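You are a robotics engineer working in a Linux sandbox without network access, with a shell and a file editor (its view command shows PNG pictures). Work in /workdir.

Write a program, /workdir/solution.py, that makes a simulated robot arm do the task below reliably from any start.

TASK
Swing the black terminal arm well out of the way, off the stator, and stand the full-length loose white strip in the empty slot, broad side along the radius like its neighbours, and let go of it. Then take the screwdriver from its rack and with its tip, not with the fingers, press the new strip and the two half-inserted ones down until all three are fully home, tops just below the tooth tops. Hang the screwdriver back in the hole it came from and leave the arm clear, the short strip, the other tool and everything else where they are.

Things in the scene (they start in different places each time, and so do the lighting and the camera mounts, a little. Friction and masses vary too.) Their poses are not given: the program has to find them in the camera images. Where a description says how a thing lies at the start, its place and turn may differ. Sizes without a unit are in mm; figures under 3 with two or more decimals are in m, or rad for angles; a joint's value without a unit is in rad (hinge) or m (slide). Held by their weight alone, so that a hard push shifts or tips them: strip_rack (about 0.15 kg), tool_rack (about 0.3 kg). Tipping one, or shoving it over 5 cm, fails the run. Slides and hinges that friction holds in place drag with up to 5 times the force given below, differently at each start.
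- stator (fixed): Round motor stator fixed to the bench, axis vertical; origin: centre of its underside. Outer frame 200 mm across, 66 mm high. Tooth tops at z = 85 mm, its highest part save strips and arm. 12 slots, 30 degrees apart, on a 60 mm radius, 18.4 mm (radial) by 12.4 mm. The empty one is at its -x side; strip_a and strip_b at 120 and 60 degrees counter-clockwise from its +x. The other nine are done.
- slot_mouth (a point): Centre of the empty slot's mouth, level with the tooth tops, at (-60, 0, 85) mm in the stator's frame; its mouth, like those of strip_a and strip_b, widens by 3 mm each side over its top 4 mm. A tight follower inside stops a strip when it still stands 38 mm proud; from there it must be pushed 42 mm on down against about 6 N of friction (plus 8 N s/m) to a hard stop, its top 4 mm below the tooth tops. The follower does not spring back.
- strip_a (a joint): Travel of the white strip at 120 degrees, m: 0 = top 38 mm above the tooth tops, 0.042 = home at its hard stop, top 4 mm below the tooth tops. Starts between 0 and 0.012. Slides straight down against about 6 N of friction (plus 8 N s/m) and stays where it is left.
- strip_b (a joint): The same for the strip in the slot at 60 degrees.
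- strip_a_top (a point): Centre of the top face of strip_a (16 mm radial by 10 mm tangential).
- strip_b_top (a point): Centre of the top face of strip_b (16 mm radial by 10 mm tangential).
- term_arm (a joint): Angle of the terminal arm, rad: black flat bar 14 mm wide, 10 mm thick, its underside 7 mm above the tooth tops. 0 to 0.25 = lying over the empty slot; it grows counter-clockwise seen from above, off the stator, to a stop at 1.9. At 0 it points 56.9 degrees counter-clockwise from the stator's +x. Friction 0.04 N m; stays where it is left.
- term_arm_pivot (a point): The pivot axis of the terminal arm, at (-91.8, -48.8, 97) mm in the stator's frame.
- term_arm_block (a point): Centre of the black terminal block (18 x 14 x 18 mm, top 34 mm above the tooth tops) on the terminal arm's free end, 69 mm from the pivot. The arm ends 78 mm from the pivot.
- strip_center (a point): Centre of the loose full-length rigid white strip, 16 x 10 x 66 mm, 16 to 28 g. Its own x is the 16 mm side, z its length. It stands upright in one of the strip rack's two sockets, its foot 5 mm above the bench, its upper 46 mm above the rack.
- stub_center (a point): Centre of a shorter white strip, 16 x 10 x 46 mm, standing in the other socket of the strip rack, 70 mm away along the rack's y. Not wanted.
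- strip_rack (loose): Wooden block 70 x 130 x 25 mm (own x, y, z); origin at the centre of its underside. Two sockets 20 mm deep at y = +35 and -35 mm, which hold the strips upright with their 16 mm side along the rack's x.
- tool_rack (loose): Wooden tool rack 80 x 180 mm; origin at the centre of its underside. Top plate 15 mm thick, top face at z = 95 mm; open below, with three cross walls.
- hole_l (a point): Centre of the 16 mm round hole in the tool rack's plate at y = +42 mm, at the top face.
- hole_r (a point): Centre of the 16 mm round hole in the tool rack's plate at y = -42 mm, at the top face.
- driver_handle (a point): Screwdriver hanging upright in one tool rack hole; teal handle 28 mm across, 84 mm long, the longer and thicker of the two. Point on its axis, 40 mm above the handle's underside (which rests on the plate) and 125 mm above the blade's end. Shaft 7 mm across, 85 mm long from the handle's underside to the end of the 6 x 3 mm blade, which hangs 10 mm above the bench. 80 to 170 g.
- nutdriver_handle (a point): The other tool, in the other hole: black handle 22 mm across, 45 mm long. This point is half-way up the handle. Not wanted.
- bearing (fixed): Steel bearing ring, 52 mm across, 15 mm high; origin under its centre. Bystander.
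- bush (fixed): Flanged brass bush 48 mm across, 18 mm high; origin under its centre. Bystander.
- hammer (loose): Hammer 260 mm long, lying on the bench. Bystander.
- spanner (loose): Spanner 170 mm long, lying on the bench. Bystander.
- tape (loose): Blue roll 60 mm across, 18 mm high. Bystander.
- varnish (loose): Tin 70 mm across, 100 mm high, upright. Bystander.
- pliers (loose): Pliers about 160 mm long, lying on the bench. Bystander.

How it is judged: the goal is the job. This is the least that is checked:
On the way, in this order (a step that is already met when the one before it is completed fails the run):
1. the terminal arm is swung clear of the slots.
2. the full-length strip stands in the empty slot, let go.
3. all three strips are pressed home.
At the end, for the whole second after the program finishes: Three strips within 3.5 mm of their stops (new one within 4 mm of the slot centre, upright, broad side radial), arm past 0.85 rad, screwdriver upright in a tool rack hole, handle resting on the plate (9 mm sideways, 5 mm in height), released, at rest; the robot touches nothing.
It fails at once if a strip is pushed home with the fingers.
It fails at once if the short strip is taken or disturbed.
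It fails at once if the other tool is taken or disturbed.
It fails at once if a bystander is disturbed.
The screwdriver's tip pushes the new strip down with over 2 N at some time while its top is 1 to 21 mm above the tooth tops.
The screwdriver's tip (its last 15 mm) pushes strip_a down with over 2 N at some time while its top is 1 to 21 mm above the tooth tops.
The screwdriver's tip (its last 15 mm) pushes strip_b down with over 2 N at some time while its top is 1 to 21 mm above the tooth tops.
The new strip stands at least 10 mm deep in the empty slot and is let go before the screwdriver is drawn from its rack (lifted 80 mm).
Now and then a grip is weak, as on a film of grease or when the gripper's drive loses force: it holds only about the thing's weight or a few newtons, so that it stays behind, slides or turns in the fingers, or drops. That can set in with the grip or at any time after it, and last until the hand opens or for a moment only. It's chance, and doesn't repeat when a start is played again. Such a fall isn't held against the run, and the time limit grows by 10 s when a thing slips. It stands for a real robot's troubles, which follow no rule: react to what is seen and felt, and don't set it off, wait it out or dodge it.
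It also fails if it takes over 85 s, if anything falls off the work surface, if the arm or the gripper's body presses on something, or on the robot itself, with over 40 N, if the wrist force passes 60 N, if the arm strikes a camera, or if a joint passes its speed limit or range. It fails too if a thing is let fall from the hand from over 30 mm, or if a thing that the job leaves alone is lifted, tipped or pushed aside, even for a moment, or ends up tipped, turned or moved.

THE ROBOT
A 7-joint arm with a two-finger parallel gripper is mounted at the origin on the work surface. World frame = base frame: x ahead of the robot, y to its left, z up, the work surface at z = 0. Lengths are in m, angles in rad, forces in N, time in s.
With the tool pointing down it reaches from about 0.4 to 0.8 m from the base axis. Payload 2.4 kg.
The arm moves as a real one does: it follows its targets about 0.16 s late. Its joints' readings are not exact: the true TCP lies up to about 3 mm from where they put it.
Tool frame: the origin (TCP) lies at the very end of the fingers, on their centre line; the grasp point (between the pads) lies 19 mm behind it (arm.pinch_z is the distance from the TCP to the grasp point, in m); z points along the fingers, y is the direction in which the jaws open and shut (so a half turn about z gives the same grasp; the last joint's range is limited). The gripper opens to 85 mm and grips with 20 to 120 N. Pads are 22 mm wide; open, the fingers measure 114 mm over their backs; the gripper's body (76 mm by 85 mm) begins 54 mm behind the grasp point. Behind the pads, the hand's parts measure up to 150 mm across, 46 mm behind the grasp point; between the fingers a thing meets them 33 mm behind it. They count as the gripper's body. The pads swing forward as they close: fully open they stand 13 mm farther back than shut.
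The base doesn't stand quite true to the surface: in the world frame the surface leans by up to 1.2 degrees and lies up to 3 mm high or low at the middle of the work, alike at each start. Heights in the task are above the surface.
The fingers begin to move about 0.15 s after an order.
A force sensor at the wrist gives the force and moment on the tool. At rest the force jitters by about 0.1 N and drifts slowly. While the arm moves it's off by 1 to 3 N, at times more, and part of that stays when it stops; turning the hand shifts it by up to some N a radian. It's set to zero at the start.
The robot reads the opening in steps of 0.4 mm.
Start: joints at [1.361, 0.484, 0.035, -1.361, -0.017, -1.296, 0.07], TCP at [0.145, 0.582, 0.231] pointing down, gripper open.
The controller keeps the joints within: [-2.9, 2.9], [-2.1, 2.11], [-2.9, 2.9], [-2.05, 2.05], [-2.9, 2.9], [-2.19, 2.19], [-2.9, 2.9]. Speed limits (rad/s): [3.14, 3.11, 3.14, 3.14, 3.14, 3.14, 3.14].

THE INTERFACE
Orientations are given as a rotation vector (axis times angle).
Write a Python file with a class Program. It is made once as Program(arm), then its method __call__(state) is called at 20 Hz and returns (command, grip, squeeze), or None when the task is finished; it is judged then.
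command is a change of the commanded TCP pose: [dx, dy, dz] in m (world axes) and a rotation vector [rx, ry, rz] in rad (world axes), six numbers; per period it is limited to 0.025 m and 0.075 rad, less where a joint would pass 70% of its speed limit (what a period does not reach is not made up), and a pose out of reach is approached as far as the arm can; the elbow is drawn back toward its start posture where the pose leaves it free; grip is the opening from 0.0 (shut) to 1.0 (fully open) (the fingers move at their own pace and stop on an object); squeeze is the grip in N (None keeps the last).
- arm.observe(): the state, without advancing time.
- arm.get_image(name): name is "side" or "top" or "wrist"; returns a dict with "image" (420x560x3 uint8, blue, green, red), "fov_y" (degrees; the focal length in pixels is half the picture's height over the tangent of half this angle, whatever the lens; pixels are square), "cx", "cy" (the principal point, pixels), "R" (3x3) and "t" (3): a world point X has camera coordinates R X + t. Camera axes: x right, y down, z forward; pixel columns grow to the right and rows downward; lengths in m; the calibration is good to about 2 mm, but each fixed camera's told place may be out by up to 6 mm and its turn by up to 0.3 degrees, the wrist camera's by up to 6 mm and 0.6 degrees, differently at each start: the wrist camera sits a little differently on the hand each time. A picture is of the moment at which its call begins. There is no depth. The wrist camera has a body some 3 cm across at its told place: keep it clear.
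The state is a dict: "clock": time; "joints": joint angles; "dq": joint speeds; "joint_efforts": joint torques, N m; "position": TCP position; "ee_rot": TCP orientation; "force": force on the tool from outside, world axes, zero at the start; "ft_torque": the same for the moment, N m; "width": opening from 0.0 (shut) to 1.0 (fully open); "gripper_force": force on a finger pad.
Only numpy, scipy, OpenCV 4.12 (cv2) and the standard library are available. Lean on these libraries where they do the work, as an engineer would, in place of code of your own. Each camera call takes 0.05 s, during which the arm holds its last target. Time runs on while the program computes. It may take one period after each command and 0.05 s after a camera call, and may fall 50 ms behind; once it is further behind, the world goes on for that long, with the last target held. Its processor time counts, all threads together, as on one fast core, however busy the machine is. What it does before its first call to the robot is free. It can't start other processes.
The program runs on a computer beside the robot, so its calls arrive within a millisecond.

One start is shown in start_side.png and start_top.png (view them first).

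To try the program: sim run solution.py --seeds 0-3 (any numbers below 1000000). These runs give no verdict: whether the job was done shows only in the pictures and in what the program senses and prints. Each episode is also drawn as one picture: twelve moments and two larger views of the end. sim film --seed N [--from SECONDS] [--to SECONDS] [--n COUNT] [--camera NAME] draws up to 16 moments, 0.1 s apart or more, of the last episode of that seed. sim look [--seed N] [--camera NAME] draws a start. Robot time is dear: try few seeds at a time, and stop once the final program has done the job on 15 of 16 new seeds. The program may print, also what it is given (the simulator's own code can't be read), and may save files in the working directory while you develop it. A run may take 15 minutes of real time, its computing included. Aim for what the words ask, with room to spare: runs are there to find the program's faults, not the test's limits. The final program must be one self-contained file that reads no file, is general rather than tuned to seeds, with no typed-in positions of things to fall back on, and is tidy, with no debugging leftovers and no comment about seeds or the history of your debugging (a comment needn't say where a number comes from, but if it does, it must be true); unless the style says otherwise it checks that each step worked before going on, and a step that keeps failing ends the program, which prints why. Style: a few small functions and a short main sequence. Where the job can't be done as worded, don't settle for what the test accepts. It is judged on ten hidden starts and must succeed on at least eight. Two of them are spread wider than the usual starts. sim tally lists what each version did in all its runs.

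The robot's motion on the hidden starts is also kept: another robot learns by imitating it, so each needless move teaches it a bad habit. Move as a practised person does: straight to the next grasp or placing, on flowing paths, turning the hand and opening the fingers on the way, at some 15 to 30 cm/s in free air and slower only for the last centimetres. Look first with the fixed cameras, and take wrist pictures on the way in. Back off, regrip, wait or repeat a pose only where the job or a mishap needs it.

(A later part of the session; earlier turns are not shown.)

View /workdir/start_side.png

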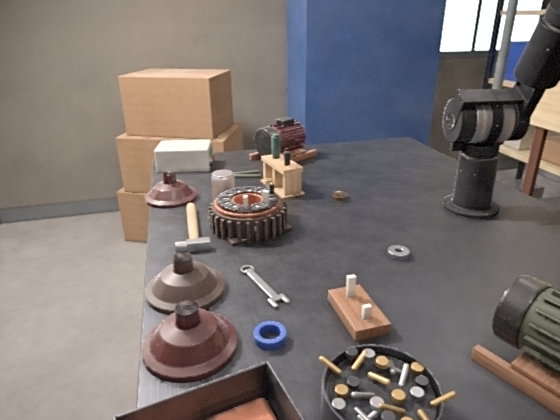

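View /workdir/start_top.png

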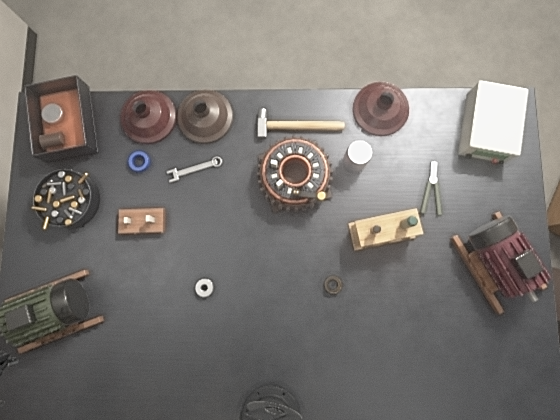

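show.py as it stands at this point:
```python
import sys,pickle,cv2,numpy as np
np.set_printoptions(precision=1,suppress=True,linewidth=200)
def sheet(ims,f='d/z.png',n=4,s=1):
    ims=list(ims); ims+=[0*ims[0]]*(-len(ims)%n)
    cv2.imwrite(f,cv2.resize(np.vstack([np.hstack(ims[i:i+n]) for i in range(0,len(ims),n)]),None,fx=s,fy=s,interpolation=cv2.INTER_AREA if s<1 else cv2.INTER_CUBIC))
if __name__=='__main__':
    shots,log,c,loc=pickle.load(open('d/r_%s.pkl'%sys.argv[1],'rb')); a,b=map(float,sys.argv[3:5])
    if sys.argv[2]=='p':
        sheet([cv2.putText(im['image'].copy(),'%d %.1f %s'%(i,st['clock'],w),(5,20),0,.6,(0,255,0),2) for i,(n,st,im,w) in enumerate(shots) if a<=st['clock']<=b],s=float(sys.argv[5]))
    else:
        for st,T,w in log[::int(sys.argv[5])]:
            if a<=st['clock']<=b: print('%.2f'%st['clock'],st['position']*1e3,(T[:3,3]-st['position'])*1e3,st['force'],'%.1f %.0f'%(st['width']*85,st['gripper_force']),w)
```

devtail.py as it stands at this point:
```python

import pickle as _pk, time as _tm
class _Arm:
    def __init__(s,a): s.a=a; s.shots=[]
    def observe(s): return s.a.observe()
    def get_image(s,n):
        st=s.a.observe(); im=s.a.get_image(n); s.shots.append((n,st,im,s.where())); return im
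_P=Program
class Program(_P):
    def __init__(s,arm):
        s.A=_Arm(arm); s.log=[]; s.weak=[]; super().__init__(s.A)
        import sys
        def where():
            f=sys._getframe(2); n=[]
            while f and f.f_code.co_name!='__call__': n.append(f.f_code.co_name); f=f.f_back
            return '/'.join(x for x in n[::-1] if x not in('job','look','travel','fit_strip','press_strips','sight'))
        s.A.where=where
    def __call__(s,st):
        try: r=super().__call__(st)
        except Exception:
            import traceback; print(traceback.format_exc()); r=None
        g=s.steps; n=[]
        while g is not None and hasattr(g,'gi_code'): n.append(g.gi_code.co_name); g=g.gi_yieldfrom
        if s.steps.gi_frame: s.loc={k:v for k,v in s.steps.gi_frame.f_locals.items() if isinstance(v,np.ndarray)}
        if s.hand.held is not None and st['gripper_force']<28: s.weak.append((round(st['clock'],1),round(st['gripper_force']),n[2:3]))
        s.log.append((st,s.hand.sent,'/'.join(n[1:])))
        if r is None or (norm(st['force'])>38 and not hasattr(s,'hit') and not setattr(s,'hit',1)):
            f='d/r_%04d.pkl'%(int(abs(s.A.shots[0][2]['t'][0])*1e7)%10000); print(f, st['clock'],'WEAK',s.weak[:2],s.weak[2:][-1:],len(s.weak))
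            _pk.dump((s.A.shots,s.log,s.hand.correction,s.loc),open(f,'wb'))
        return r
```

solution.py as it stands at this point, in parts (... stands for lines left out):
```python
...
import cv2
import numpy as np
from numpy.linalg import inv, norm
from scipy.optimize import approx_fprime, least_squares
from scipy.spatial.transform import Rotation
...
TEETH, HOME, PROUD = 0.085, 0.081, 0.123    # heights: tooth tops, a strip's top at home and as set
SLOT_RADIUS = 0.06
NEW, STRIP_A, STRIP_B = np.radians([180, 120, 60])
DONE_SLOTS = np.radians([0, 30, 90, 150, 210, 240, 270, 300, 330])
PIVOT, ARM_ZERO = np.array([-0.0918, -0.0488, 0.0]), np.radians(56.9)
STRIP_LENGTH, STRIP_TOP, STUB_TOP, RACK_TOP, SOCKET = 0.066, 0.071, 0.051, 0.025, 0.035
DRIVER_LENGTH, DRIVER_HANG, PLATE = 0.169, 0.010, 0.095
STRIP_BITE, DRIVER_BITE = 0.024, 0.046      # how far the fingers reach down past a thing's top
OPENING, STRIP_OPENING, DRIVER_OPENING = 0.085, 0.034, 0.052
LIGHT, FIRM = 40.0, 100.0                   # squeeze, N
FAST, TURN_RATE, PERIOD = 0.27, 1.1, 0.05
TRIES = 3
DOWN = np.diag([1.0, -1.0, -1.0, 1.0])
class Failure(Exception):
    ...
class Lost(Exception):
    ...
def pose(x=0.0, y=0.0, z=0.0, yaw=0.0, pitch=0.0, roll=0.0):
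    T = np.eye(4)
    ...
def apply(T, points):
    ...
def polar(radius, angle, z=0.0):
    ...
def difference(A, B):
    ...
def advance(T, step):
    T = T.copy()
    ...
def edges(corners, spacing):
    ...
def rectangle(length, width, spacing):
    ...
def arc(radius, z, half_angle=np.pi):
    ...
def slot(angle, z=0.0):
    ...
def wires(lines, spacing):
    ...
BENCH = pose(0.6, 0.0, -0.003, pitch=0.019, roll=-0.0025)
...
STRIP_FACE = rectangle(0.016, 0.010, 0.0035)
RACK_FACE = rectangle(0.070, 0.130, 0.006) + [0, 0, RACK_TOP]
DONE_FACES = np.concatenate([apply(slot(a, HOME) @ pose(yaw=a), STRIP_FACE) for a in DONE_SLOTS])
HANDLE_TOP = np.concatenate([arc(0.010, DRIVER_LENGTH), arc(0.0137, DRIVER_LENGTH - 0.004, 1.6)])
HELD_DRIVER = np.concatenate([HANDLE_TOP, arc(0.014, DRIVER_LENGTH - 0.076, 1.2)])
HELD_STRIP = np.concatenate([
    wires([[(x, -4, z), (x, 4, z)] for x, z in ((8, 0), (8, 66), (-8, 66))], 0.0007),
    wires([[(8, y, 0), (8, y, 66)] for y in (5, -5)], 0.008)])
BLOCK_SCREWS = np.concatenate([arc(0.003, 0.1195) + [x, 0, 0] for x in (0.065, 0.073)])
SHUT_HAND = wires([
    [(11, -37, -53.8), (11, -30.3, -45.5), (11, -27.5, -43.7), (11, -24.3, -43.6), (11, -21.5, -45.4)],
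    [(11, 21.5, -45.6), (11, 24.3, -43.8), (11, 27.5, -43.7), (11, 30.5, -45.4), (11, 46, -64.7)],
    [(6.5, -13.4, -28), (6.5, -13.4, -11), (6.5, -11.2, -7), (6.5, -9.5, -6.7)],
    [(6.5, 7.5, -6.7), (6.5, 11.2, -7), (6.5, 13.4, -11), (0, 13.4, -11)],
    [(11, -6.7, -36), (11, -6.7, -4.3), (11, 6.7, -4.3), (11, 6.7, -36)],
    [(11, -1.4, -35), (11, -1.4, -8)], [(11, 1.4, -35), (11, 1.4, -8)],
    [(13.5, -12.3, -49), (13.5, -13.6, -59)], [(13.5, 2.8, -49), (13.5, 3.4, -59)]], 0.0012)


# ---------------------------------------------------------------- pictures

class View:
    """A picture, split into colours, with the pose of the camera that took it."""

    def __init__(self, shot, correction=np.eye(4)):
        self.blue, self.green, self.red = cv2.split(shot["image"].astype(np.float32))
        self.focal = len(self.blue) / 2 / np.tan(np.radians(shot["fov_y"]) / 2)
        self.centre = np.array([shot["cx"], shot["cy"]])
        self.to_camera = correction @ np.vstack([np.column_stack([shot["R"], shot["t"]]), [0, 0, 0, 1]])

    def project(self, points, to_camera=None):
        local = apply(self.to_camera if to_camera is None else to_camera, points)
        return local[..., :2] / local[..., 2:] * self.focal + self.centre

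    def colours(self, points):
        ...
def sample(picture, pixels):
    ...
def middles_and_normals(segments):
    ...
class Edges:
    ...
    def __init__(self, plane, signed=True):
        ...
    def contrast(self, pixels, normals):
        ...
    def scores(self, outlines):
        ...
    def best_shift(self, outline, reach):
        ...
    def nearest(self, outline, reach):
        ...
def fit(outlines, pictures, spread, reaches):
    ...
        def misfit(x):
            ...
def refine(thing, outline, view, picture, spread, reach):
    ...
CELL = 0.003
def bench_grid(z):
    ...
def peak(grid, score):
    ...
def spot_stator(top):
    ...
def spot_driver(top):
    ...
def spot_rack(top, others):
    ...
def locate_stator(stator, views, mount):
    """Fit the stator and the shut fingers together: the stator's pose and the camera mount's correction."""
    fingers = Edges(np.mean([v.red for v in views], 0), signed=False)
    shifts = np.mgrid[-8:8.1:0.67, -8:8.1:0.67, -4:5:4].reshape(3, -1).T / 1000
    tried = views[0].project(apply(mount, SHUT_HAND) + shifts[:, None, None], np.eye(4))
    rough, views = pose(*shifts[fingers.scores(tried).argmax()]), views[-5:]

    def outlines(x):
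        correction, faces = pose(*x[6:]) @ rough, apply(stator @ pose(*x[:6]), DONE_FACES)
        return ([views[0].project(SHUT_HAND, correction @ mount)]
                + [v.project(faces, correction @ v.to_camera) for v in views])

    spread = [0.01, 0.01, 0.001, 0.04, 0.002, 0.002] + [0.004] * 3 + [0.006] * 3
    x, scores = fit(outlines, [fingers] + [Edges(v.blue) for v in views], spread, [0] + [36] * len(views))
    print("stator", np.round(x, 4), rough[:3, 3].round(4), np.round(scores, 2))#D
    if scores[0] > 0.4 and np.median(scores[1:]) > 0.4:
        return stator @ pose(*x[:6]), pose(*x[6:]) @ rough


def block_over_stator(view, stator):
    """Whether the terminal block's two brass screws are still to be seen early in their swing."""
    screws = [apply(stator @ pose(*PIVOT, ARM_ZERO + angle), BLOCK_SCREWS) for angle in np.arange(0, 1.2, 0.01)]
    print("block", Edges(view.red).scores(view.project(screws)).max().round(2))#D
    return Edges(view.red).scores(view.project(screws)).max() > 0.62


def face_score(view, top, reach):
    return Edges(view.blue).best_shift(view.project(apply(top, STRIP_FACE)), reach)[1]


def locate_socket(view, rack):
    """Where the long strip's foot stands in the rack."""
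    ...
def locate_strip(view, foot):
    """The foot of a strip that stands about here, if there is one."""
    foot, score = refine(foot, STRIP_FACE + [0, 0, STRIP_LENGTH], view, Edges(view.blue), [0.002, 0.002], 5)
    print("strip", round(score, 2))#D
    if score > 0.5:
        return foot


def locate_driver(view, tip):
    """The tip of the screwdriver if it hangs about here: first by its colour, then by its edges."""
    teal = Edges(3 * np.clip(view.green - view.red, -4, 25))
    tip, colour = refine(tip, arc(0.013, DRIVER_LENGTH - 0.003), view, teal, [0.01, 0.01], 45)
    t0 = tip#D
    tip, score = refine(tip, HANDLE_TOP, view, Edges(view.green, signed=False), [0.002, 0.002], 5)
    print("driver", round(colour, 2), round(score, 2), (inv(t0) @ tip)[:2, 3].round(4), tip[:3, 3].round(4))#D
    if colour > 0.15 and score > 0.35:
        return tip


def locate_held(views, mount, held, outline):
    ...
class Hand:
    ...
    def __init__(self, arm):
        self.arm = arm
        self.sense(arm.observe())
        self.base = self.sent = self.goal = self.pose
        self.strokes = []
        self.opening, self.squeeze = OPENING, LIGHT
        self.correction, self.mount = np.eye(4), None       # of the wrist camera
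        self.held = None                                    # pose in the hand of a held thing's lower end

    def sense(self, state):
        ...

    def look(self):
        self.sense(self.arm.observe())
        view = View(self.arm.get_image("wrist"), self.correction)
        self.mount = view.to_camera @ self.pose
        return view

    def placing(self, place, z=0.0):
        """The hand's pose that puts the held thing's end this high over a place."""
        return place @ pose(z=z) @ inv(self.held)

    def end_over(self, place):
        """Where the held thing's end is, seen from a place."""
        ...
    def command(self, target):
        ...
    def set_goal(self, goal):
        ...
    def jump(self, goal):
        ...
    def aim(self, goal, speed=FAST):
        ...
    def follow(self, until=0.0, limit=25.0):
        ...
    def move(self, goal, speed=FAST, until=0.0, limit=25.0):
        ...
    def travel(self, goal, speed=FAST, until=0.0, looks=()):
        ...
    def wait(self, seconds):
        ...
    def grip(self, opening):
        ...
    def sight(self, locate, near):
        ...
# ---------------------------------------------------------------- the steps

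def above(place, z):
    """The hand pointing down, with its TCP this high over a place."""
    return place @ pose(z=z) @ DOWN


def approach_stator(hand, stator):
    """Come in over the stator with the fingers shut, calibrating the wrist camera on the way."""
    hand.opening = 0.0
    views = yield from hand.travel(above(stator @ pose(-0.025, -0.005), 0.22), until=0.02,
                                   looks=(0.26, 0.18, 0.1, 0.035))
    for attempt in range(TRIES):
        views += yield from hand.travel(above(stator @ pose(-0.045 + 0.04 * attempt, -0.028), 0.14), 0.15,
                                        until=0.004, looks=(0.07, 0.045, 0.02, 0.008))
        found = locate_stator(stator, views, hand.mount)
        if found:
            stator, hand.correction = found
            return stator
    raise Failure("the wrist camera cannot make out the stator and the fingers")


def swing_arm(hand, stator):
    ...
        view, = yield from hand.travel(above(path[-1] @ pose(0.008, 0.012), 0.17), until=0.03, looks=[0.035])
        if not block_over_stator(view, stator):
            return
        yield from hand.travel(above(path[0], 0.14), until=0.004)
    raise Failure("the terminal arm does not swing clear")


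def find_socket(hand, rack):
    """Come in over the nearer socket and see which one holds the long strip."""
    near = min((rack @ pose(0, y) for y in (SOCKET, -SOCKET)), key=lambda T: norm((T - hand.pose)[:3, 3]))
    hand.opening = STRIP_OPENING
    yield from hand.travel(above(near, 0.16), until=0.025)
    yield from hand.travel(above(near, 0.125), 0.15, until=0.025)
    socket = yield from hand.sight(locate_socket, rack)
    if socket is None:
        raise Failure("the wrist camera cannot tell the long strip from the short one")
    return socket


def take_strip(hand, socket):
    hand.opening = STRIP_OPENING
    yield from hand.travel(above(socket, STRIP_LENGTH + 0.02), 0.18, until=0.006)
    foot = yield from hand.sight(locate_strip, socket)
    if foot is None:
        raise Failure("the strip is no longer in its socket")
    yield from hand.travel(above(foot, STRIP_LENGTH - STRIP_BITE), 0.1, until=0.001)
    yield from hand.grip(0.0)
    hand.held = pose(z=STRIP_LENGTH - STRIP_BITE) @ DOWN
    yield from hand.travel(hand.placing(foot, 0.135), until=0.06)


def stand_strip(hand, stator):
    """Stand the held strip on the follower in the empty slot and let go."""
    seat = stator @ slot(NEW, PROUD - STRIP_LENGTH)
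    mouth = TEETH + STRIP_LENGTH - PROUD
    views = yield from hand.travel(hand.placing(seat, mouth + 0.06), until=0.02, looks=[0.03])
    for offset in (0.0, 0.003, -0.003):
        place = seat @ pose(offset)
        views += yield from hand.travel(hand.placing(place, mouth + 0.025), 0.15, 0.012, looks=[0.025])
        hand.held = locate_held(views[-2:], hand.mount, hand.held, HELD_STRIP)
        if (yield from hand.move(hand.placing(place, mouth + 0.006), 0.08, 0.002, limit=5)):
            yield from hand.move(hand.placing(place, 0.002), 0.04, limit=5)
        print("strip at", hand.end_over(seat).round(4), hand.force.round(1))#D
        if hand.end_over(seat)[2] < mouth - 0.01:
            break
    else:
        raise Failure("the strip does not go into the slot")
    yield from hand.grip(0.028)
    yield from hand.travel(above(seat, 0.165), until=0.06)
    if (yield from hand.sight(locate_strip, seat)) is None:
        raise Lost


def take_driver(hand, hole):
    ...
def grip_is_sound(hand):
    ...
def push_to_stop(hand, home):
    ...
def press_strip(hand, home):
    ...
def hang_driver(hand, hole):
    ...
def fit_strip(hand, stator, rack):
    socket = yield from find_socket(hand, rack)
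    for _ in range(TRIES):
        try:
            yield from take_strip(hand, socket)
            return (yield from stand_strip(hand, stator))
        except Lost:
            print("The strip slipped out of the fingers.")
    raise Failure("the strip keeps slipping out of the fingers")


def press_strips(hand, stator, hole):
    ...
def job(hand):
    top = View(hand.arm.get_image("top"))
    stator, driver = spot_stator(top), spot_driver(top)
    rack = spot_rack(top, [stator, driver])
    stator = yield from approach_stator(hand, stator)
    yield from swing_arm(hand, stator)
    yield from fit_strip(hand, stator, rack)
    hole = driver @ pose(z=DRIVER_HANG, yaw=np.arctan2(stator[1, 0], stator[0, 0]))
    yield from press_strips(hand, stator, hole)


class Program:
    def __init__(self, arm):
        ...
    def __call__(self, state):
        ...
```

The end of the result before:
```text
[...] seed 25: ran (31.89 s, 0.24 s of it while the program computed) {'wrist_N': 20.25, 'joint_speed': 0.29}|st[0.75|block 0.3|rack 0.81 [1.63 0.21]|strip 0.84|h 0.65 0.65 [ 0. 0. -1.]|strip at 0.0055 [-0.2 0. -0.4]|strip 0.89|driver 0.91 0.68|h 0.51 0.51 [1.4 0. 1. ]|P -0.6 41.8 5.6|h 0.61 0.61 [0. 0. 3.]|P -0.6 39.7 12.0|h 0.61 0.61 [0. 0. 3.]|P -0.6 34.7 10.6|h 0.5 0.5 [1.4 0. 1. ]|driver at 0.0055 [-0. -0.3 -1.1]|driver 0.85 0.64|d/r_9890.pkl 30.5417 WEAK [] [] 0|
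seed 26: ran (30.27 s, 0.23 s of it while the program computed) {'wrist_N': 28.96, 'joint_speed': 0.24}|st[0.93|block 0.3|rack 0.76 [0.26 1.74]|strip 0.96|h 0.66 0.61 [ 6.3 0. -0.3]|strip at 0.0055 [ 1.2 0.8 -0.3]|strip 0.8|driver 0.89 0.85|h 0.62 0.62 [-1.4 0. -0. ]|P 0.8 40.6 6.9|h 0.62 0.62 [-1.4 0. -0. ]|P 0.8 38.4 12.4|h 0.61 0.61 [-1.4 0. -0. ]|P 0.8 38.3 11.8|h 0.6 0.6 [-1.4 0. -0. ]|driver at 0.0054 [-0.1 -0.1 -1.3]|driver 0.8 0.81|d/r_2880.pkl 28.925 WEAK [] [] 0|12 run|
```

```bash
cd /workdir; python3 show.py 5493 p 6.9 40 .8;  python3 show.py 0288 l 21.6 24.3 2; python3 show.py 0435 l 16.8 19 3; python3 show.py 1891 l 22 27 6; grep -A4 'seed 15' d/o1.txt
```

View /workdir/d/z.png

```text
21.68 [600.8 102.4 264. ] [ 3.1  5.7 -7.3] [ 0.2  0.3 -1.3] 25.9 98 press_strips/press_strip/move/follow
21.77 [603.  106.6 261.8] [  0.9   1.5 -11.4] [-0.1  0.2 -1.3] 25.9 98 press_strips/press_strip/move/follow
21.88 [604.3 107.8 257.6] [-0.5  0.3 -8.8] [-0.  -0.3 -1. ] 25.9 98 press_strips/press_strip/move/follow
21.98 [603.7 108.2 252.1] [ 0.  -0.1 -8.4] [-0.2  0.  -1.8] 27.1 31 press_strips/press_strip/push_to_stop
22.07 [603.8 108.5 248.7] [ -0.2  -0.6 -10. ] [-0.2  0.4 -1.1] 26.3 66 press_strips/press_strip/push_to_stop
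22.18 [604.  108.9 244.4] [ -0.6  -1.2 -10.6] [-0.4  0.3 -1. ] 25.9 98 press_strips/press_strip/push_to_stop
22.27 [604.4 108.7 241.1] [ -1.3  -1.2 -12.4] [-1.7  1.1 11. ] 25.9 100 press_strips/press_strip/push_to_stop
22.38 [604.2 108.7 236.7] [ -1.5  -1.3 -13. ] [-1.4  1.1 11.5] 25.9 100 press_strips/press_strip/push_to_stop
22.48 [604.  108.6 231.7] [ -1.7  -1.5 -13. ] [-1.4  1.7 10.9] 25.9 100 press_strips/press_strip/push_to_stop
22.57 [603.8 108.6 226.7] [ -1.8  -1.5 -13. ] [-1.2  2.2 11.3] 25.9 100 press_strips/press_strip/push_to_stop
22.68 [603.5 108.5 221.8] [ -1.9  -1.6 -13. ] [-0.6  2.1 10.9] 25.9 100 press_strips/press_strip/push_to_stop
22.77 [603.3 108.5 216.8] [ -1.9  -1.7 -13. ] [-0.6  2.2 11. ] 25.9 100 press_strips/press_strip/push_to_stop
22.88 [603.1 108.4 211.8] [ -2.   -1.8 -12.4] [-0.9  2.3 11.4] 25.9 100 press_strips/press_strip/push_to_stop
22.98 [602.9 108.4 206.9] [ -2.   -1.9 -10.1] [-0.5  2.4 11.1] 25.9 100 press_strips/press_strip/push_to_stop
23.07 [603.1 108.3 203.9] [0. 0. 0.] [-1.   2.8 31.2] 25.9 102 press_strips/press_strip/push_to_stop
23.18 [603.5 108.2 203.8] [-0.8 -0.1 -1.1] [-2.5  2.4 27.2] 25.9 102 press_strips/press_strip/push_to_stop
23.27 [603.3 108.1 204.2] [-0.9 -0.  -2.7] [-0.9  1.  10.3] 25.9 100 press_strips/press_strip/push_to_stop
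23.38 [603.4 108.1 204.2] [-1.3 -0.1 -3.9] [-0.7  1.  13. ] 25.9 100 press_strips/press_strip/push_to_stop
23.48 [603.4 108.1 204.2] [-1.6 -0.1 -5.1] [-0.9  1.2 12.8] 25.9 100 press_strips/press_strip/push_to_stop
23.57 [603.6 108.2 204.1] [-2.2 -0.2 -6.2] [-1.6  0.8 19.9] 25.9 101 press_strips/press_strip/push_to_stop
23.68 [603.9 108.1 203.9] [-2.9 -0.2 -7.1] [-2.3  1.1 28.8] 25.9 102 press_strips/press_strip/push_to_stop
23.77 [604.1 108.2 203.7] [-3.4 -0.3 -7.2] [-2.8  0.8 35.1] 25.9 102 press_strips/press_strip/move/follow
23.88 [604.  108.2 203.6] [-3.  -0.3 -1.8] [-3.1  0.5 38.3] 25.9 103 press_strips/press_strip/move/follow
23.98 [603.8 108.2 203.7] [-2.1 -0.3 12.4] [-2.4  0.9 29.1] 25.9 102 press_strips/press_strip/move/follow
24.07 [601.7 107.7 204.8] [ 1.   0.3 30.6] [-0.4 -0.5 -2.3] 25.9 98 press_strips/press_strip/move/follow
24.18 [600.  107.7 214.4] [ 4.4  0.3 38.6] [-0.6 -0.6 -2.3] 25.9 98 press_strips/press_strip/travel/follow
16.93 [ 462.6 -398.3  134. ] [-0.3 -0.1  1.7] [-0.4  0.7  5.1] 27.1 40 press_strips/take_driver/travel/follow
17.07 [ 462.5 -398.1  134.5] [ 0.1 -0.3 21. ] [ 0.4 -0.2 -1. ] 27.5 13 press_strips/take_driver/follow
17.23 [ 461.1 -396.8  146.7] [ 2.1 -1.5 40.5] [ 0.3  0.4 -0.8] 27.9 2 press_strips/take_driver/follow
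17.38 [ 462.8 -397.7  176.4] [ 1.  -0.5 42.9] [-0.3  0.2 -0.7] 25.5 0 press_strips/take_driver/follow
17.52 [ 463.7 -397.8  208.6] [ 0.8 -0.2 31.4] [ 0.3 -0.4 -0.1] 1.6 0 press_strips/take_driver/travel/follow
17.68 [ 465.4 -398.5  235.8] [  2.6   2.9 -10.5] [-0.1 -0.6  1.6] 0.0 0 press_strips/take_driver/travel/follow
17.82 [ 467.  -397.4  232.2] [  1.1   1.9 -21.3] [-0.1 -0.2  0.9] 20.7 0 press_strips/take_driver/travel/follow
18.02 [ 467.1 -395.2  212.3] [ -0.8  -0.8 -16.3] [ 0.2  0.1 -0. ] 50.6 0 press_strips/take_driver/travel/follow
18.18 [ 467.5 -395.5  201.1] [ -4.8  -1.8 -19.7] [0.  0.3 0.1] 52.2 0 press_strips/take_driver/travel/follow
18.32 [ 465.1 -395.   186. ] [ -3.2  -2.5 -17.9] [-0.3  0.  -0.4] 52.2 0 press_strips/take_driver/travel/follow
18.48 [ 463.3 -396.4  173.2] [ -1.7  -1.2 -22.3] [0.  0.1 0.5] 52.2 0 press_strips/take_driver/travel/follow
18.62 [ 462.3 -397.1  156.9] [ -1.   -0.6 -20.8] [-0.8  0.4  0.6] 52.2 0 press_strips/take_driver/travel/follow
18.77 [ 461.4 -397.   140.7] [-0.1 -0.7 -7.1] [ 0.3 -0.3 -0.5] 52.2 0 press_strips/take_driver/grip/wait
18.93 [ 460.9 -397.3  134.4] [ 0.4 -0.4 -0.7] [ 0.1 -0.2 -0.4] 46.2 0 press_strips/take_driver/grip/wait
22.26 [603.1  96.6 202.6] [ 1.8  0.3 32.8] [ 0.1  0.3 -2.3] 25.9 98 press_strips/press_strip/move/follow
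22.61 [607.5  96.6 253.4] [ 29.1 -20.   10.8] [-0.4  0.6 -1.9] 25.9 98 press_strips/press_strip/travel/follow
22.96 [650.8  67.7 263.5] [ -1.3 -14.5   1. ] [ 0.6 -0.4 -1.2] 27.5 19 press_strips/hang_driver/travel/follow
23.26 [637.2  35.9 265.1] [-27.6 -47.    3.1] [ 0.6 -0.1 -0.6] 27.5 19 press_strips/hang_driver/travel/follow
23.56 [595.5 -32.8 270.5] [-28.8 -47.5   1.7] [-0.8 -0.8 -1.2] 27.5 19 press_strips/hang_driver/travel/follow
23.86 [ 552.7 -101.9  274.5] [-28.8 -47.4   1.7] [-0.1 -0.5 -0.9] 27.5 19 press_strips/hang_driver/travel/follow
24.16 [ 509.9 -171.   278.4] [-28.9 -47.5   1.7] [ 0.8 -0.3 -2.1] 27.5 19 press_strips/hang_driver/travel/follow
24.51 [ 461.1 -250.2  283. ] [-16.4 -26.7   0.1] [-0.1 -2.1 -1. ] 27.5 19 press_strips/hang_driver/travel/follow
24.86 [ 442.  -280.6  275.8] [ -0.9  -1.4 -22. ] [ 0.  -0.4 -0.1] 27.5 19 press_strips/hang_driver/move/follow
25.16 [ 440.6 -281.6  243.2] [ -0.   -0.4 -16.4] [ 0.3  0.3 -0.6] 27.5 19 press_strips/hang_driver/move/follow
25.46 [ 440.9 -281.6  223.2] [ -0.5  -0.4 -10.5] [ 0.4 -0.1 -0.5] 27.5 19 press_strips/hang_driver/move/follow
25.76 [ 440.5 -281.5  208.1] [ -0.5  -0.6 -10.5] [-0.1 -0.2 -0.9] 27.5 19 press_strips/hang_driver/move/follow
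26.06 [ 440.3 -282.2  183.9] [ -1.1  -0.  -29. ] [ 0.6  0.2 -0.2] 27.5 19 press_strips/hang_driver/move/follow
26.36 [ 438.7 -281.9  149.6] [ 0.3 -0.4 -8.9] [ 0.4 -0.1 -1.2] 27.5 19 press_strips/hang_driver/move/follow
26.66 [ 439.  -281.9  137.4] [-0.2 -0.3 -2.6] [ 0.3  0.  -1.1] 27.5 19 press_strips/hang_driver/grip/wait
26.96 [ 439.3 -281.7  135.2] [-0.5 -0.6 -0. ] [ 0.4 -0.1  0.2] 51.8 0 press_strips/hang_driver/travel/follow
seed 15: ran (10.3 s, 0.25 s of it while the program computed)
  peaks (forces smoothed over 0.04 s; joint_speed as a share of its limit): {'wrist_N': 5.71, 'joint_speed': 0.27}
  printed:
    stator [-0.0008 -0.0017  0.0005  0.0103  0.0003  0.0012 -0.0007 -0.0004  0.0002
      0.0005  0.0031 -0.0048] [-0.006  0.    -0.004] [0.68 0.73 1.   1.   1.   0.95]
--
seed 15 drawn, picture: /workdir/pics/film_39_15.png
seed 16 drawn, picture: /workdir/pics/film_39_16.png
seed 17 drawn, picture: /workdir/pics/film_39_17.png
seed 18 drawn, picture: /workdir/pics/film_39_18.png
seed 19 drawn, picture: /workdir/pics/film_39_19.png
```

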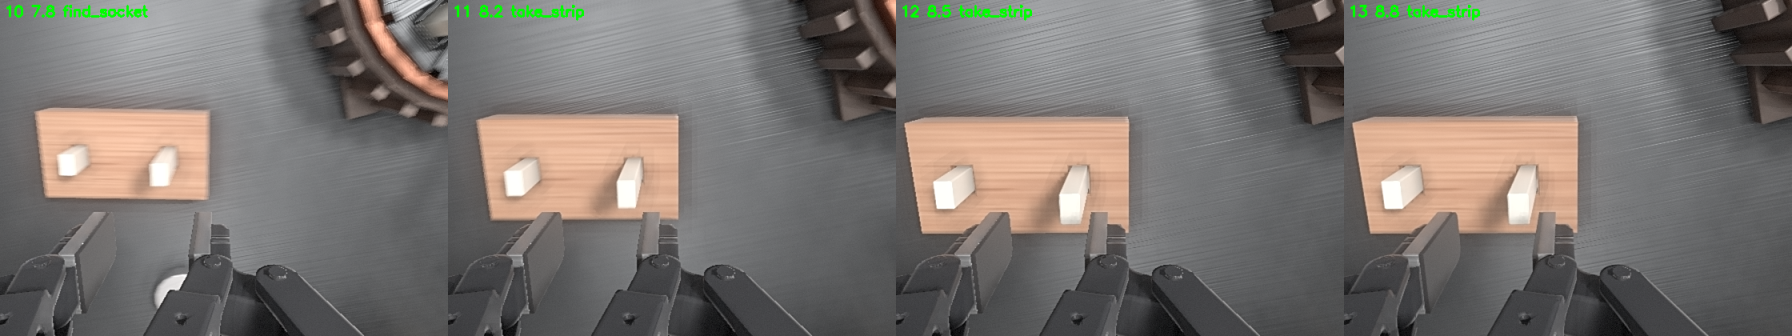

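```bash
cd /workdir; python3 - <<'E'
s=open('solution.py').read()
def swap(a,b,new):
    global s
    s=s[:s.index(a)]+new+s[s.index(b):]
swap('def face_score','def locate_driver','''def fit_standing(view, top, showing, reach):
    """Refine a standing strip's top by its top face or, if its sides are as bright, by its silhouette."""
    box = np.array([[x, y, z] for x in (-0.008, 0.008) for y in (-0.005, 0.005) for z in (0, -showing)])
    hull = cv2.convexHull(view.project(apply(top, box)).astype(np.float32), clockwise=True, returnPoints=False)[:, 0]
    outlines = STRIP_FACE, edges(box[np.r_[hull, hull[0]]], 0.004)
    return max((refine(top, o, view, Edges(view.blue), [0.002, 0.002], reach) for o in outlines), key=lambda f: f[1])


def locate_socket(view, rack):
    """Where the long strip's foot stands in the rack."""
    for reach in (30, 2):
        rack, score = refine(rack, RACK_FACE, view, Edges(view.red - view.blue), [0.01, 0.01, 0.0002, 0.08], reach)
    match = {y: sum(fit_standing(view, rack @ pose(0, y * sign, z), z - RACK_TOP, 1)[1]
                    for sign, z in ((1, STRIP_TOP), (-1, STUB_TOP))) for y in (SOCKET, -SOCKET)}
    side = max(match, key=match.get)
    print("rack", round(score, 2), np.round(list(match.values()), 2))#D
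    if score > 0.35 and match[side] > match[-side] + 0.2:
        return rack @ pose(0, side, STRIP_TOP - STRIP_LENGTH)


def locate_strip(view, foot):
    """The foot of a strip that stands about here, if there is one."""
    top, score = fit_standing(view, foot @ pose(z=STRIP_LENGTH), 0.042, 6)
    print("strip", round(score, 2), ((inv(foot) @ top)[:2, 3] * 1000).round(1))#D
    if score > 0.5:
        return top @ pose(z=-STRIP_LENGTH)


''')
open('solution.py','w').write(s)
E
cat > t9.py <<'E'
from solution import *
from show import sheet
import pickle,glob,time
np.set_printoptions(precision=2)
ims=[]
for f in sorted(glob.glob('d/r_*.pkl')):
    shots,log,c,loc=pickle.load(open(f,'rb')); print('==',f)
    W=lambda n:[View(x[2],c) for x in shots if x[3]==n]
    t=time.time();k=locate_socket(W('find_socket')[0],loc['rack']);t=time.time()-t
    if k is None: continue
    v=W('take_strip')[0]; q=locate_strip(v,k)
    im=cv2.resize(cv2.merge([v.blue,v.green,v.red]).astype('u1'),None,fx=3,fy=3,interpolation=2)
    for T,col in ((k,(0,0,255)),(q,(0,160,0))):
        if T is not None:
            for p in v.project(apply(T@pose(z=.066),STRIP_FACE)).mean(1): cv2.circle(im,tuple(np.round(p*3+1).astype(int)),1,col,-1)
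    u=(v.project(apply(k,[0,0,.066]))*3).astype(int); ims.append(cv2.putText(im[u[1]-170:u[1]+90,u[0]-90:u[0]+110].copy(),f[4:8],(5,20),0,.6,(255,0,0),2))
    seat=loc['stator']@slot(NEW,.057)
    if W('stand_strip'): locate_strip(W('stand_strip')[-1],seat)
    print('neg');locate_strip(W('swing_arm')[0],seat); print(round(t,3))
sheet(ims,n=9)
E
OMP_NUM_THREADS=1 python3 t9.py | tr '\n' ' ' | sed 's/==/\n/g'
```

View /workdir/d/z.png

```text

 d/r_0288.pkl rack 0.84 [1.53 1.99] strip 0.99 [0.5 0.2] strip 0.88 [-0.5  0.4] neg strip 0.16 [ 1.6 -1.6] 0.036 
 d/r_0435.pkl rack 0.71 [1.96 1.24] strip 0.97 [ 0.8 -0.1] strip 0.99 [0.5 0. ] neg strip 0.2 [ 1.8 -1.4] 0.035 
 d/r_1409.pkl rack 0.87 [1.97 1.42] strip 0.97 [ 0.2 -0.3] strip 0.87 [-0.1  1.3] neg strip 0.25 [ 1.7 -1.6] 0.032 
 d/r_1891.pkl rack 0.83 [2.  0.4] strip 0.99 [ 0.4 -0.2] strip 0.73 [-0.3  0.5] neg strip 0.25 [-1.1 -1.4] 0.034 
 d/r_2880.pkl rack 0.76 [0.71 1.76] strip 0.96 [-0.5 -2.8] strip 0.8 [-1.3  1.3] neg strip 0.26 [ 1.  -1.9] 0.034 
 d/r_3658.pkl rack 0.82 [1.11 1.99] strip 0.9 [-0.5 -1.2] strip 0.97 [0.1 1. ] neg strip 0.18 [ 0.9 -0.8] 0.033 
 d/r_4573.pkl rack 0.83 [2.   0.97] strip 0.91 [ 0.8 -1.1] strip 0.9 [-0.4  0.4] neg strip 0.16 [-0.5  0.9] 0.032 
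 d/r_5036.pkl rack 0.86 [1.98 1.41] strip 0.95 [ 0.3 -0.2] strip 0.84 [0.1 0.6] neg strip 0.24 [1.6 0.6] 0.037 
 d/r_5493.pkl rack 0.73 [1.18 1.8 ] strip 0.95 [ 1.4 -4.6] neg strip 0.12 [ 2.2 -1.4] 0.034 
 d/r_5810.pkl rack 0.83 [0.71 1.91] strip 0.87 [-0.7 -2.2] strip 0.92 [-1.5 -0.5] neg strip 0.03 [-0.2  1. ] 0.034 
 d/r_6943.pkl rack 0.83 [1.06 1.78] strip 0.97 [ 1.4 -2.4] strip 0.97 [-1.   1.4] neg strip 0.14 [-0.1 -0.3] 0.034 
 d/r_7878.pkl rack 0.9 [2.   1.27] strip 0.98 [ 0.4 -1. ] strip 0.85 [0.5 0.3] neg strip 0.3 [ 2.  -1.2] 0.031 
 d/r_8567.pkl rack 0.71 [1.94 1.39] strip 0.97 [ 0.4 -1. ] strip 0.96 [-0.2  1. ] neg strip 0.13 [-0.8  2.1] 0.032 
 d/r_8600.pkl rack 0.79 [2.   0.54] strip 1.0 [ 0.1 -0.9] strip 0.97 [0.2 0.3] neg strip 0.27 [ 1.8 -1.4] 0.033 
 d/r_8709.pkl rack 0.88 [1.88 1.29] strip 1.0 [ 0.3 -0.3] strip 0.75 [-0.3  1.3] neg strip 0.32 [ 0.1 -1.9] 0.031 
 d/r_8777.pkl rack 0.84 [1.32 1.97] strip 0.97 [ 0.8 -0.2] strip 0.95 [0.7 0.5] neg strip 0.22 [ 2.  -1.3] 0.032 
 d/r_9890.pkl rack 0.81 [1.99 1.34] strip 0.94 [ 0.8 -0.6] strip 1.0 [0.3 0.5] neg strip 0.19 [ 1.8 -1.5] 0.031 
 d/r_9925.pkl rack 0.89 [1.98 1.5 ] strip 0.98 [ 0.1 -0.2] strip 0.92 [0.2 0.9] neg strip 0.11 [ 1.4 -1.4] 0.028
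```

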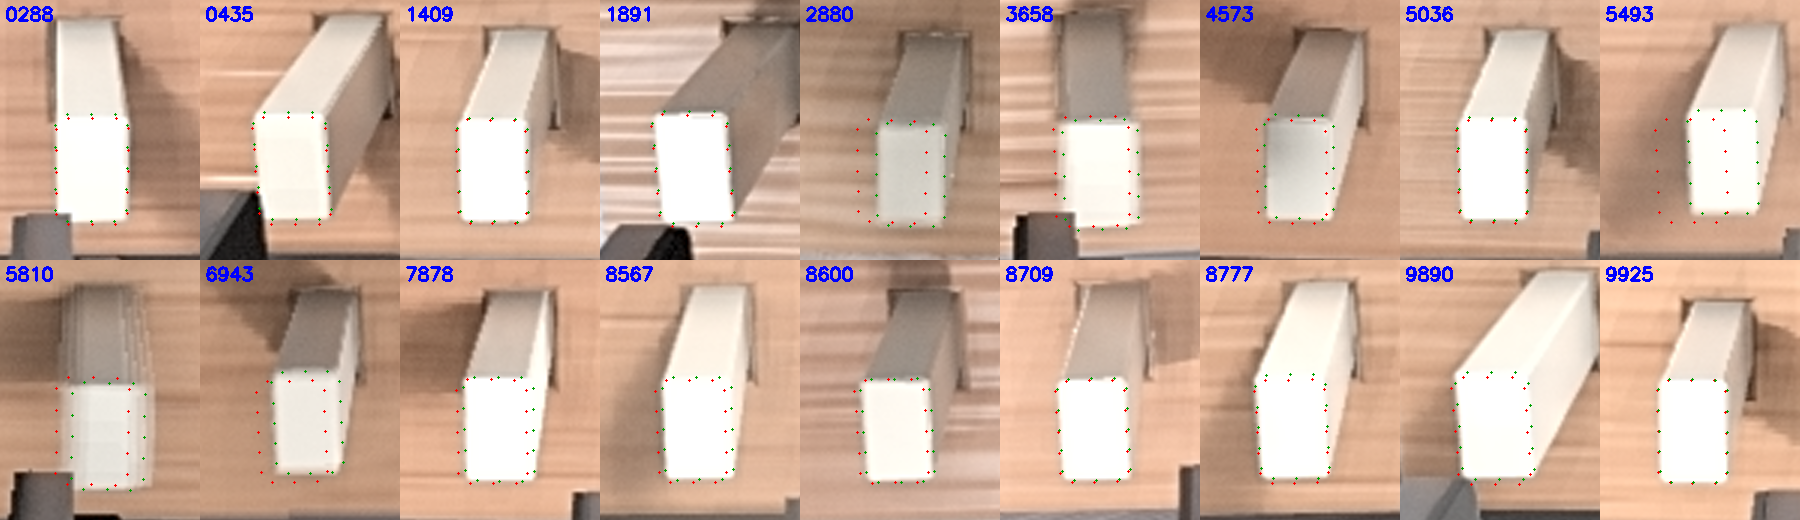

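```bash
cd /workdir; python3 - <<'E'
s=open('solution.py').read()
def swap(a,b,new):
    global s
    s=s[:s.index(a)]+new+s[s.index(b):]
def rep(a,b):
    global s
    assert a in s,a
    s=s.replace(a,b)
rep("def __init__(self, shot, correction=np.eye(4)):","def __init__(self, shot):")
rep('''correction @ np.vstack([np.column_stack([shot["R"], shot["t"]]), [0, 0, 0, 1]])
''','''np.vstack([np.column_stack([shot["R"], shot["t"]]), [0, 0, 0, 1]])
        self.drift = np.zeros((4, 4))       # change of to_camera per second

    def corrected(self, correction, lag):
        """to_camera, given the mount's error and the time by which a blurred picture lags."""
        return correction @ (self.to_camera - lag * self.drift)
''')
rep("the stator's pose and the camera mount's correction.","the stator's pose, the mount's error and the lag.")
rep("pose(*x[6:]) @ rough, apply","pose(*x[6:12]) @ rough, apply")
rep("v.project(faces, correction @ v.to_camera)","v.project(faces, v.corrected(correction, x[12]))")
rep("+ [0.006] * 3","+ [0.006] * 3 + [0.02]")
rep("pose(*x[:6]), pose(*x[6:]) @ rough","pose(*x[:6]), (pose(*x[6:12]) @ rough, x[12])")
rep("stator, hand.correction = found","stator, hand.calibration = found")
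rep("[0.002, 0.002], reach) for o in outlines), key=lambda f: f[1])","[0.0003 * reach] * 2, reach) for o in outlines),\n               key=lambda found: found[1])")
rep("0.042, 6)","0.042, 10)")
swap("        self.sense(arm.observe())\n        self.base","    def placing",'''        self.trail = []                                     # recent times and poses
        self.sense(arm.observe())
        self.base = self.sent = self.goal = self.pose
        self.strokes = []
        self.opening, self.squeeze = OPENING, LIGHT
        self.calibration, self.mount = (np.eye(4), 0.0), None   # of the wrist camera
        self.held = None                                    # pose in the hand of a held thing's lower end

    def sense(self, state):
        self.force, self.pinch, self.width = state["force"], state["gripper_force"], state["width"] * OPENING
        self.pose = advance(np.eye(4), np.r_[state["position"], state["ee_rot"]])
        self.trail = [(t, T) for t, T in self.trail[-2:] if t < state["clock"] - 0.02] + [(state["clock"], self.pose)]

    def look(self):
        self.sense(self.arm.observe())
        view = View(self.arm.get_image("wrist"))
        (then, before), (now, _) = self.trail[-2:]
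        mount = view.to_camera @ self.pose
        view.drift = (view.to_camera - mount @ inv(before)) / (now - then)
        view.to_camera, self.mount = view.corrected(*self.calibration), self.calibration[0] @ mount
        return view

''')
open('solution.py','w').write(s)
E
sed -i 's/s.hand.correction/s.hand.calibration/' devtail.py
cat > t10.py <<'E'
from solution import *
import pickle,glob,time,builtins
np.set_printoptions(precision=1,suppress=True,linewidth=200)
import solution; solution.print=lambda *a:None
for f in sorted(glob.glob('d/r_*.pkl')):
    shots,log,c,loc=pickle.load(open(f,'rb'))
    sts=sorted([l[0] for l in log]+[x[1] for x in shots],key=lambda s:s['clock'])
    P=lambda a:advance(np.eye(4),np.r_[a['position'],a['ee_rot']])
    def mk(x,cal):
        global mount
        v=View(x[2]); b=[s for s in sts if s['clock']<x[1]['clock']-.02][-1]; mount=v.to_camera@P(x[1])
        v.drift=(v.to_camera-mount@inv(P(b)))/(x[1]['clock']-b['clock']); v.to_camera=v.corrected(*cal); return v
    W=lambda n,cal:[mk(x,cal) for x in shots if x[3]==n]
    V=W('approach_stator',(np.eye(4),0)); s,cal=locate_stator(spot_stator(View(shots[0][2])),V,mount)
    k=locate_socket(W('find_socket',cal)[0],loc['rack']); q=locate_strip(W('take_strip',cal)[0],k)
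    print(f[4:8],'lag %.1f'%(cal[1]*1e3),difference(np.eye(4),cal[0])*1e3,'strip',(inv(k)@q)[:2,3]*1e3,end=' ')
    if W('hang_driver',cal):
        seat=s@slot(NEW,.057); a,b=[locate_driver(v,loc['hole']) for v in (W('take_driver',cal)[0],W('hang_driver',cal)[-1])]
        print('seat',(inv(seat)@locate_strip(W('stand_strip',cal)[-1],seat))[:2,3]*1e3,'drv',(inv(a)@b)[:2,3]*1e3,end=' ')
        v=W('press_strip',cal)[3]; r,_=refine(s,DONE_FACES,v,Edges(v.blue),[.005,.005],8); print('st',(inv(s)@r)[:2,3]*1e3,'old',(inv(s)@loc['stator'])[:3,3]*1e3,end='')
    print()
E
OMP_NUM_THREADS=1 python3 t10.py
```

```text
0288 lag 0.9 [-0.6  2.   0.9  3.3  3.6 -6.9] strip [0.4 0.2] seat [-0.4  0.5] drv [-0.1  0.4] st [0.1 0. ] old [-0.   0.1  0. ]
0435 lag 0.0 [-2.  -0.8 -2.3  2.7  8.9 -0.1] strip [ 0.7 -0.1] seat [0.5 0.1] drv [0.7 1.5] st [-0.   0.4] old [-0.  0. -0.]
1409 lag 0.6 [-0.1 -0.2 -4.5 -3.3 -2.3 -3.6] strip [ 0.2 -0.3] seat [0.  1.3] drv [-0.1  0.3] st [0.1 0.2] old [-0.  0.  0.]
1891 lag 0.5 [-2.  -2.3 -6.   0.3  4.9  7.4] strip [ 0.3 -0.2] seat [-0.3  0.5] drv [-0.   0.6] st [0.1 0.3] old [-0.   0.   0.1]
2880 lag 1.5 [-1.7  4.  -1.8 -4.6  1.4  4.2] strip [-0.5 -2.5] seat [-2.4  1.3] drv [-0.8  0.6] st [0.6 1.9] old [-0.1  0.  -0.1]
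3658 lag 5.2 [-0.   4.  -4.6 -1.7  3.4  3.5] strip [-0.2 -0.7] seat [0.8 0.9] drv [-0.1  0.5] st [0.1 0.7] old [ 0.1  0.2 -0.1]
4573 lag 0.9 [-2.2  3.6 -3.4 -1.7  4.4  3.5] strip [ 0.8 -1.2] seat [-0.4  0.4] drv [0.  0.2] st [0.  0.1] old [-0.1  0.1  0. ]
5036 lag 0.2 [-3.3 -0.  -2.7 -4.5  5.8 -5.7] strip [ 0.3 -0.2] seat [0.  0.6] drv [-0.2  0.2] st [0.  0.3] old [-0.  0.  0.]
5493 lag 3.3 [-6.3 -0.5 -3.7 -5.9  0.5  0.7] strip [ 0.9 -3.4] 
5810 lag 6.4 [-3.6  3.  -1.5 11.5  2.  10.3] strip [-0.  -2.7] seat [-1.  -0.9] drv [0.  0.3] st [0.4 1.7] old [-0.3 -0.  -0.2]
6943 lag 7.2 [-0.4  3.6  1.6 -2.3 10.5  1.2] strip [ 0.3 -0.5] seat [-0.4  1.1] drv [-0.1  0.1] st [0.3 0.7] old [-0.3  0.1 -0.4]
7878 lag 0.1 [-0.5 -0.5 -5.2  2.  -2.3  7.2] strip [ 0.4 -1. ] seat [0.5 0.2] drv [-0.1  0.1] st [0.  0.5] old [-0.  0.  0.]
8567 lag 0.1 [ 1.1  3.2 -2.9  3.4 -0.3  0.1] strip [ 0.4 -1. ] seat [-0.2  1. ] drv [-0.1  0.3] st [-0.   0.3] old [-0.  0.  0.]
8600 lag 1.1 [-0.4 -0.5 -3.2 -6.  -0.8 -3.3] strip [-0. -1.] seat [0.3 0.2] drv [-0.6  0.4] st [0.1 0. ] old [-0.   0.1  0.1]
8709 lag 0.6 [ 1.8  1.6 -4.5  5.7  5.4  4.5] strip [ 0.3 -0.3] seat [-0.3  1.3] drv [-0.2  0.2] st [0.1 0.2] old [-0.1  0.1 -0. ]
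8777 lag 0.0 [-0.4  2.5 -5.5 -2.1  3.9  6.8] strip [ 0.8 -0.2] seat [0.7 0.5] drv [-0.  -0.1] st [0.1 0.4] old [-0.  0.  0.]
9890 lag -0.1 [-4.3  3.9 -0.2  6.7 -2.5 -2.4] strip [ 0.9 -0.6] seat [0.3 0.5] drv [-0.3  0.2] st [0.  0.4] old [-0. -0. -0.]
9925 lag 0.3 [-5.  -4.6 -0.5  2.2 -2.  -5.8] strip [ 0.1 -0.2] seat [0.3 0.9] drv [-0.3  0.1] st [-0.   0.2] old [-0.  0. -0.]
```

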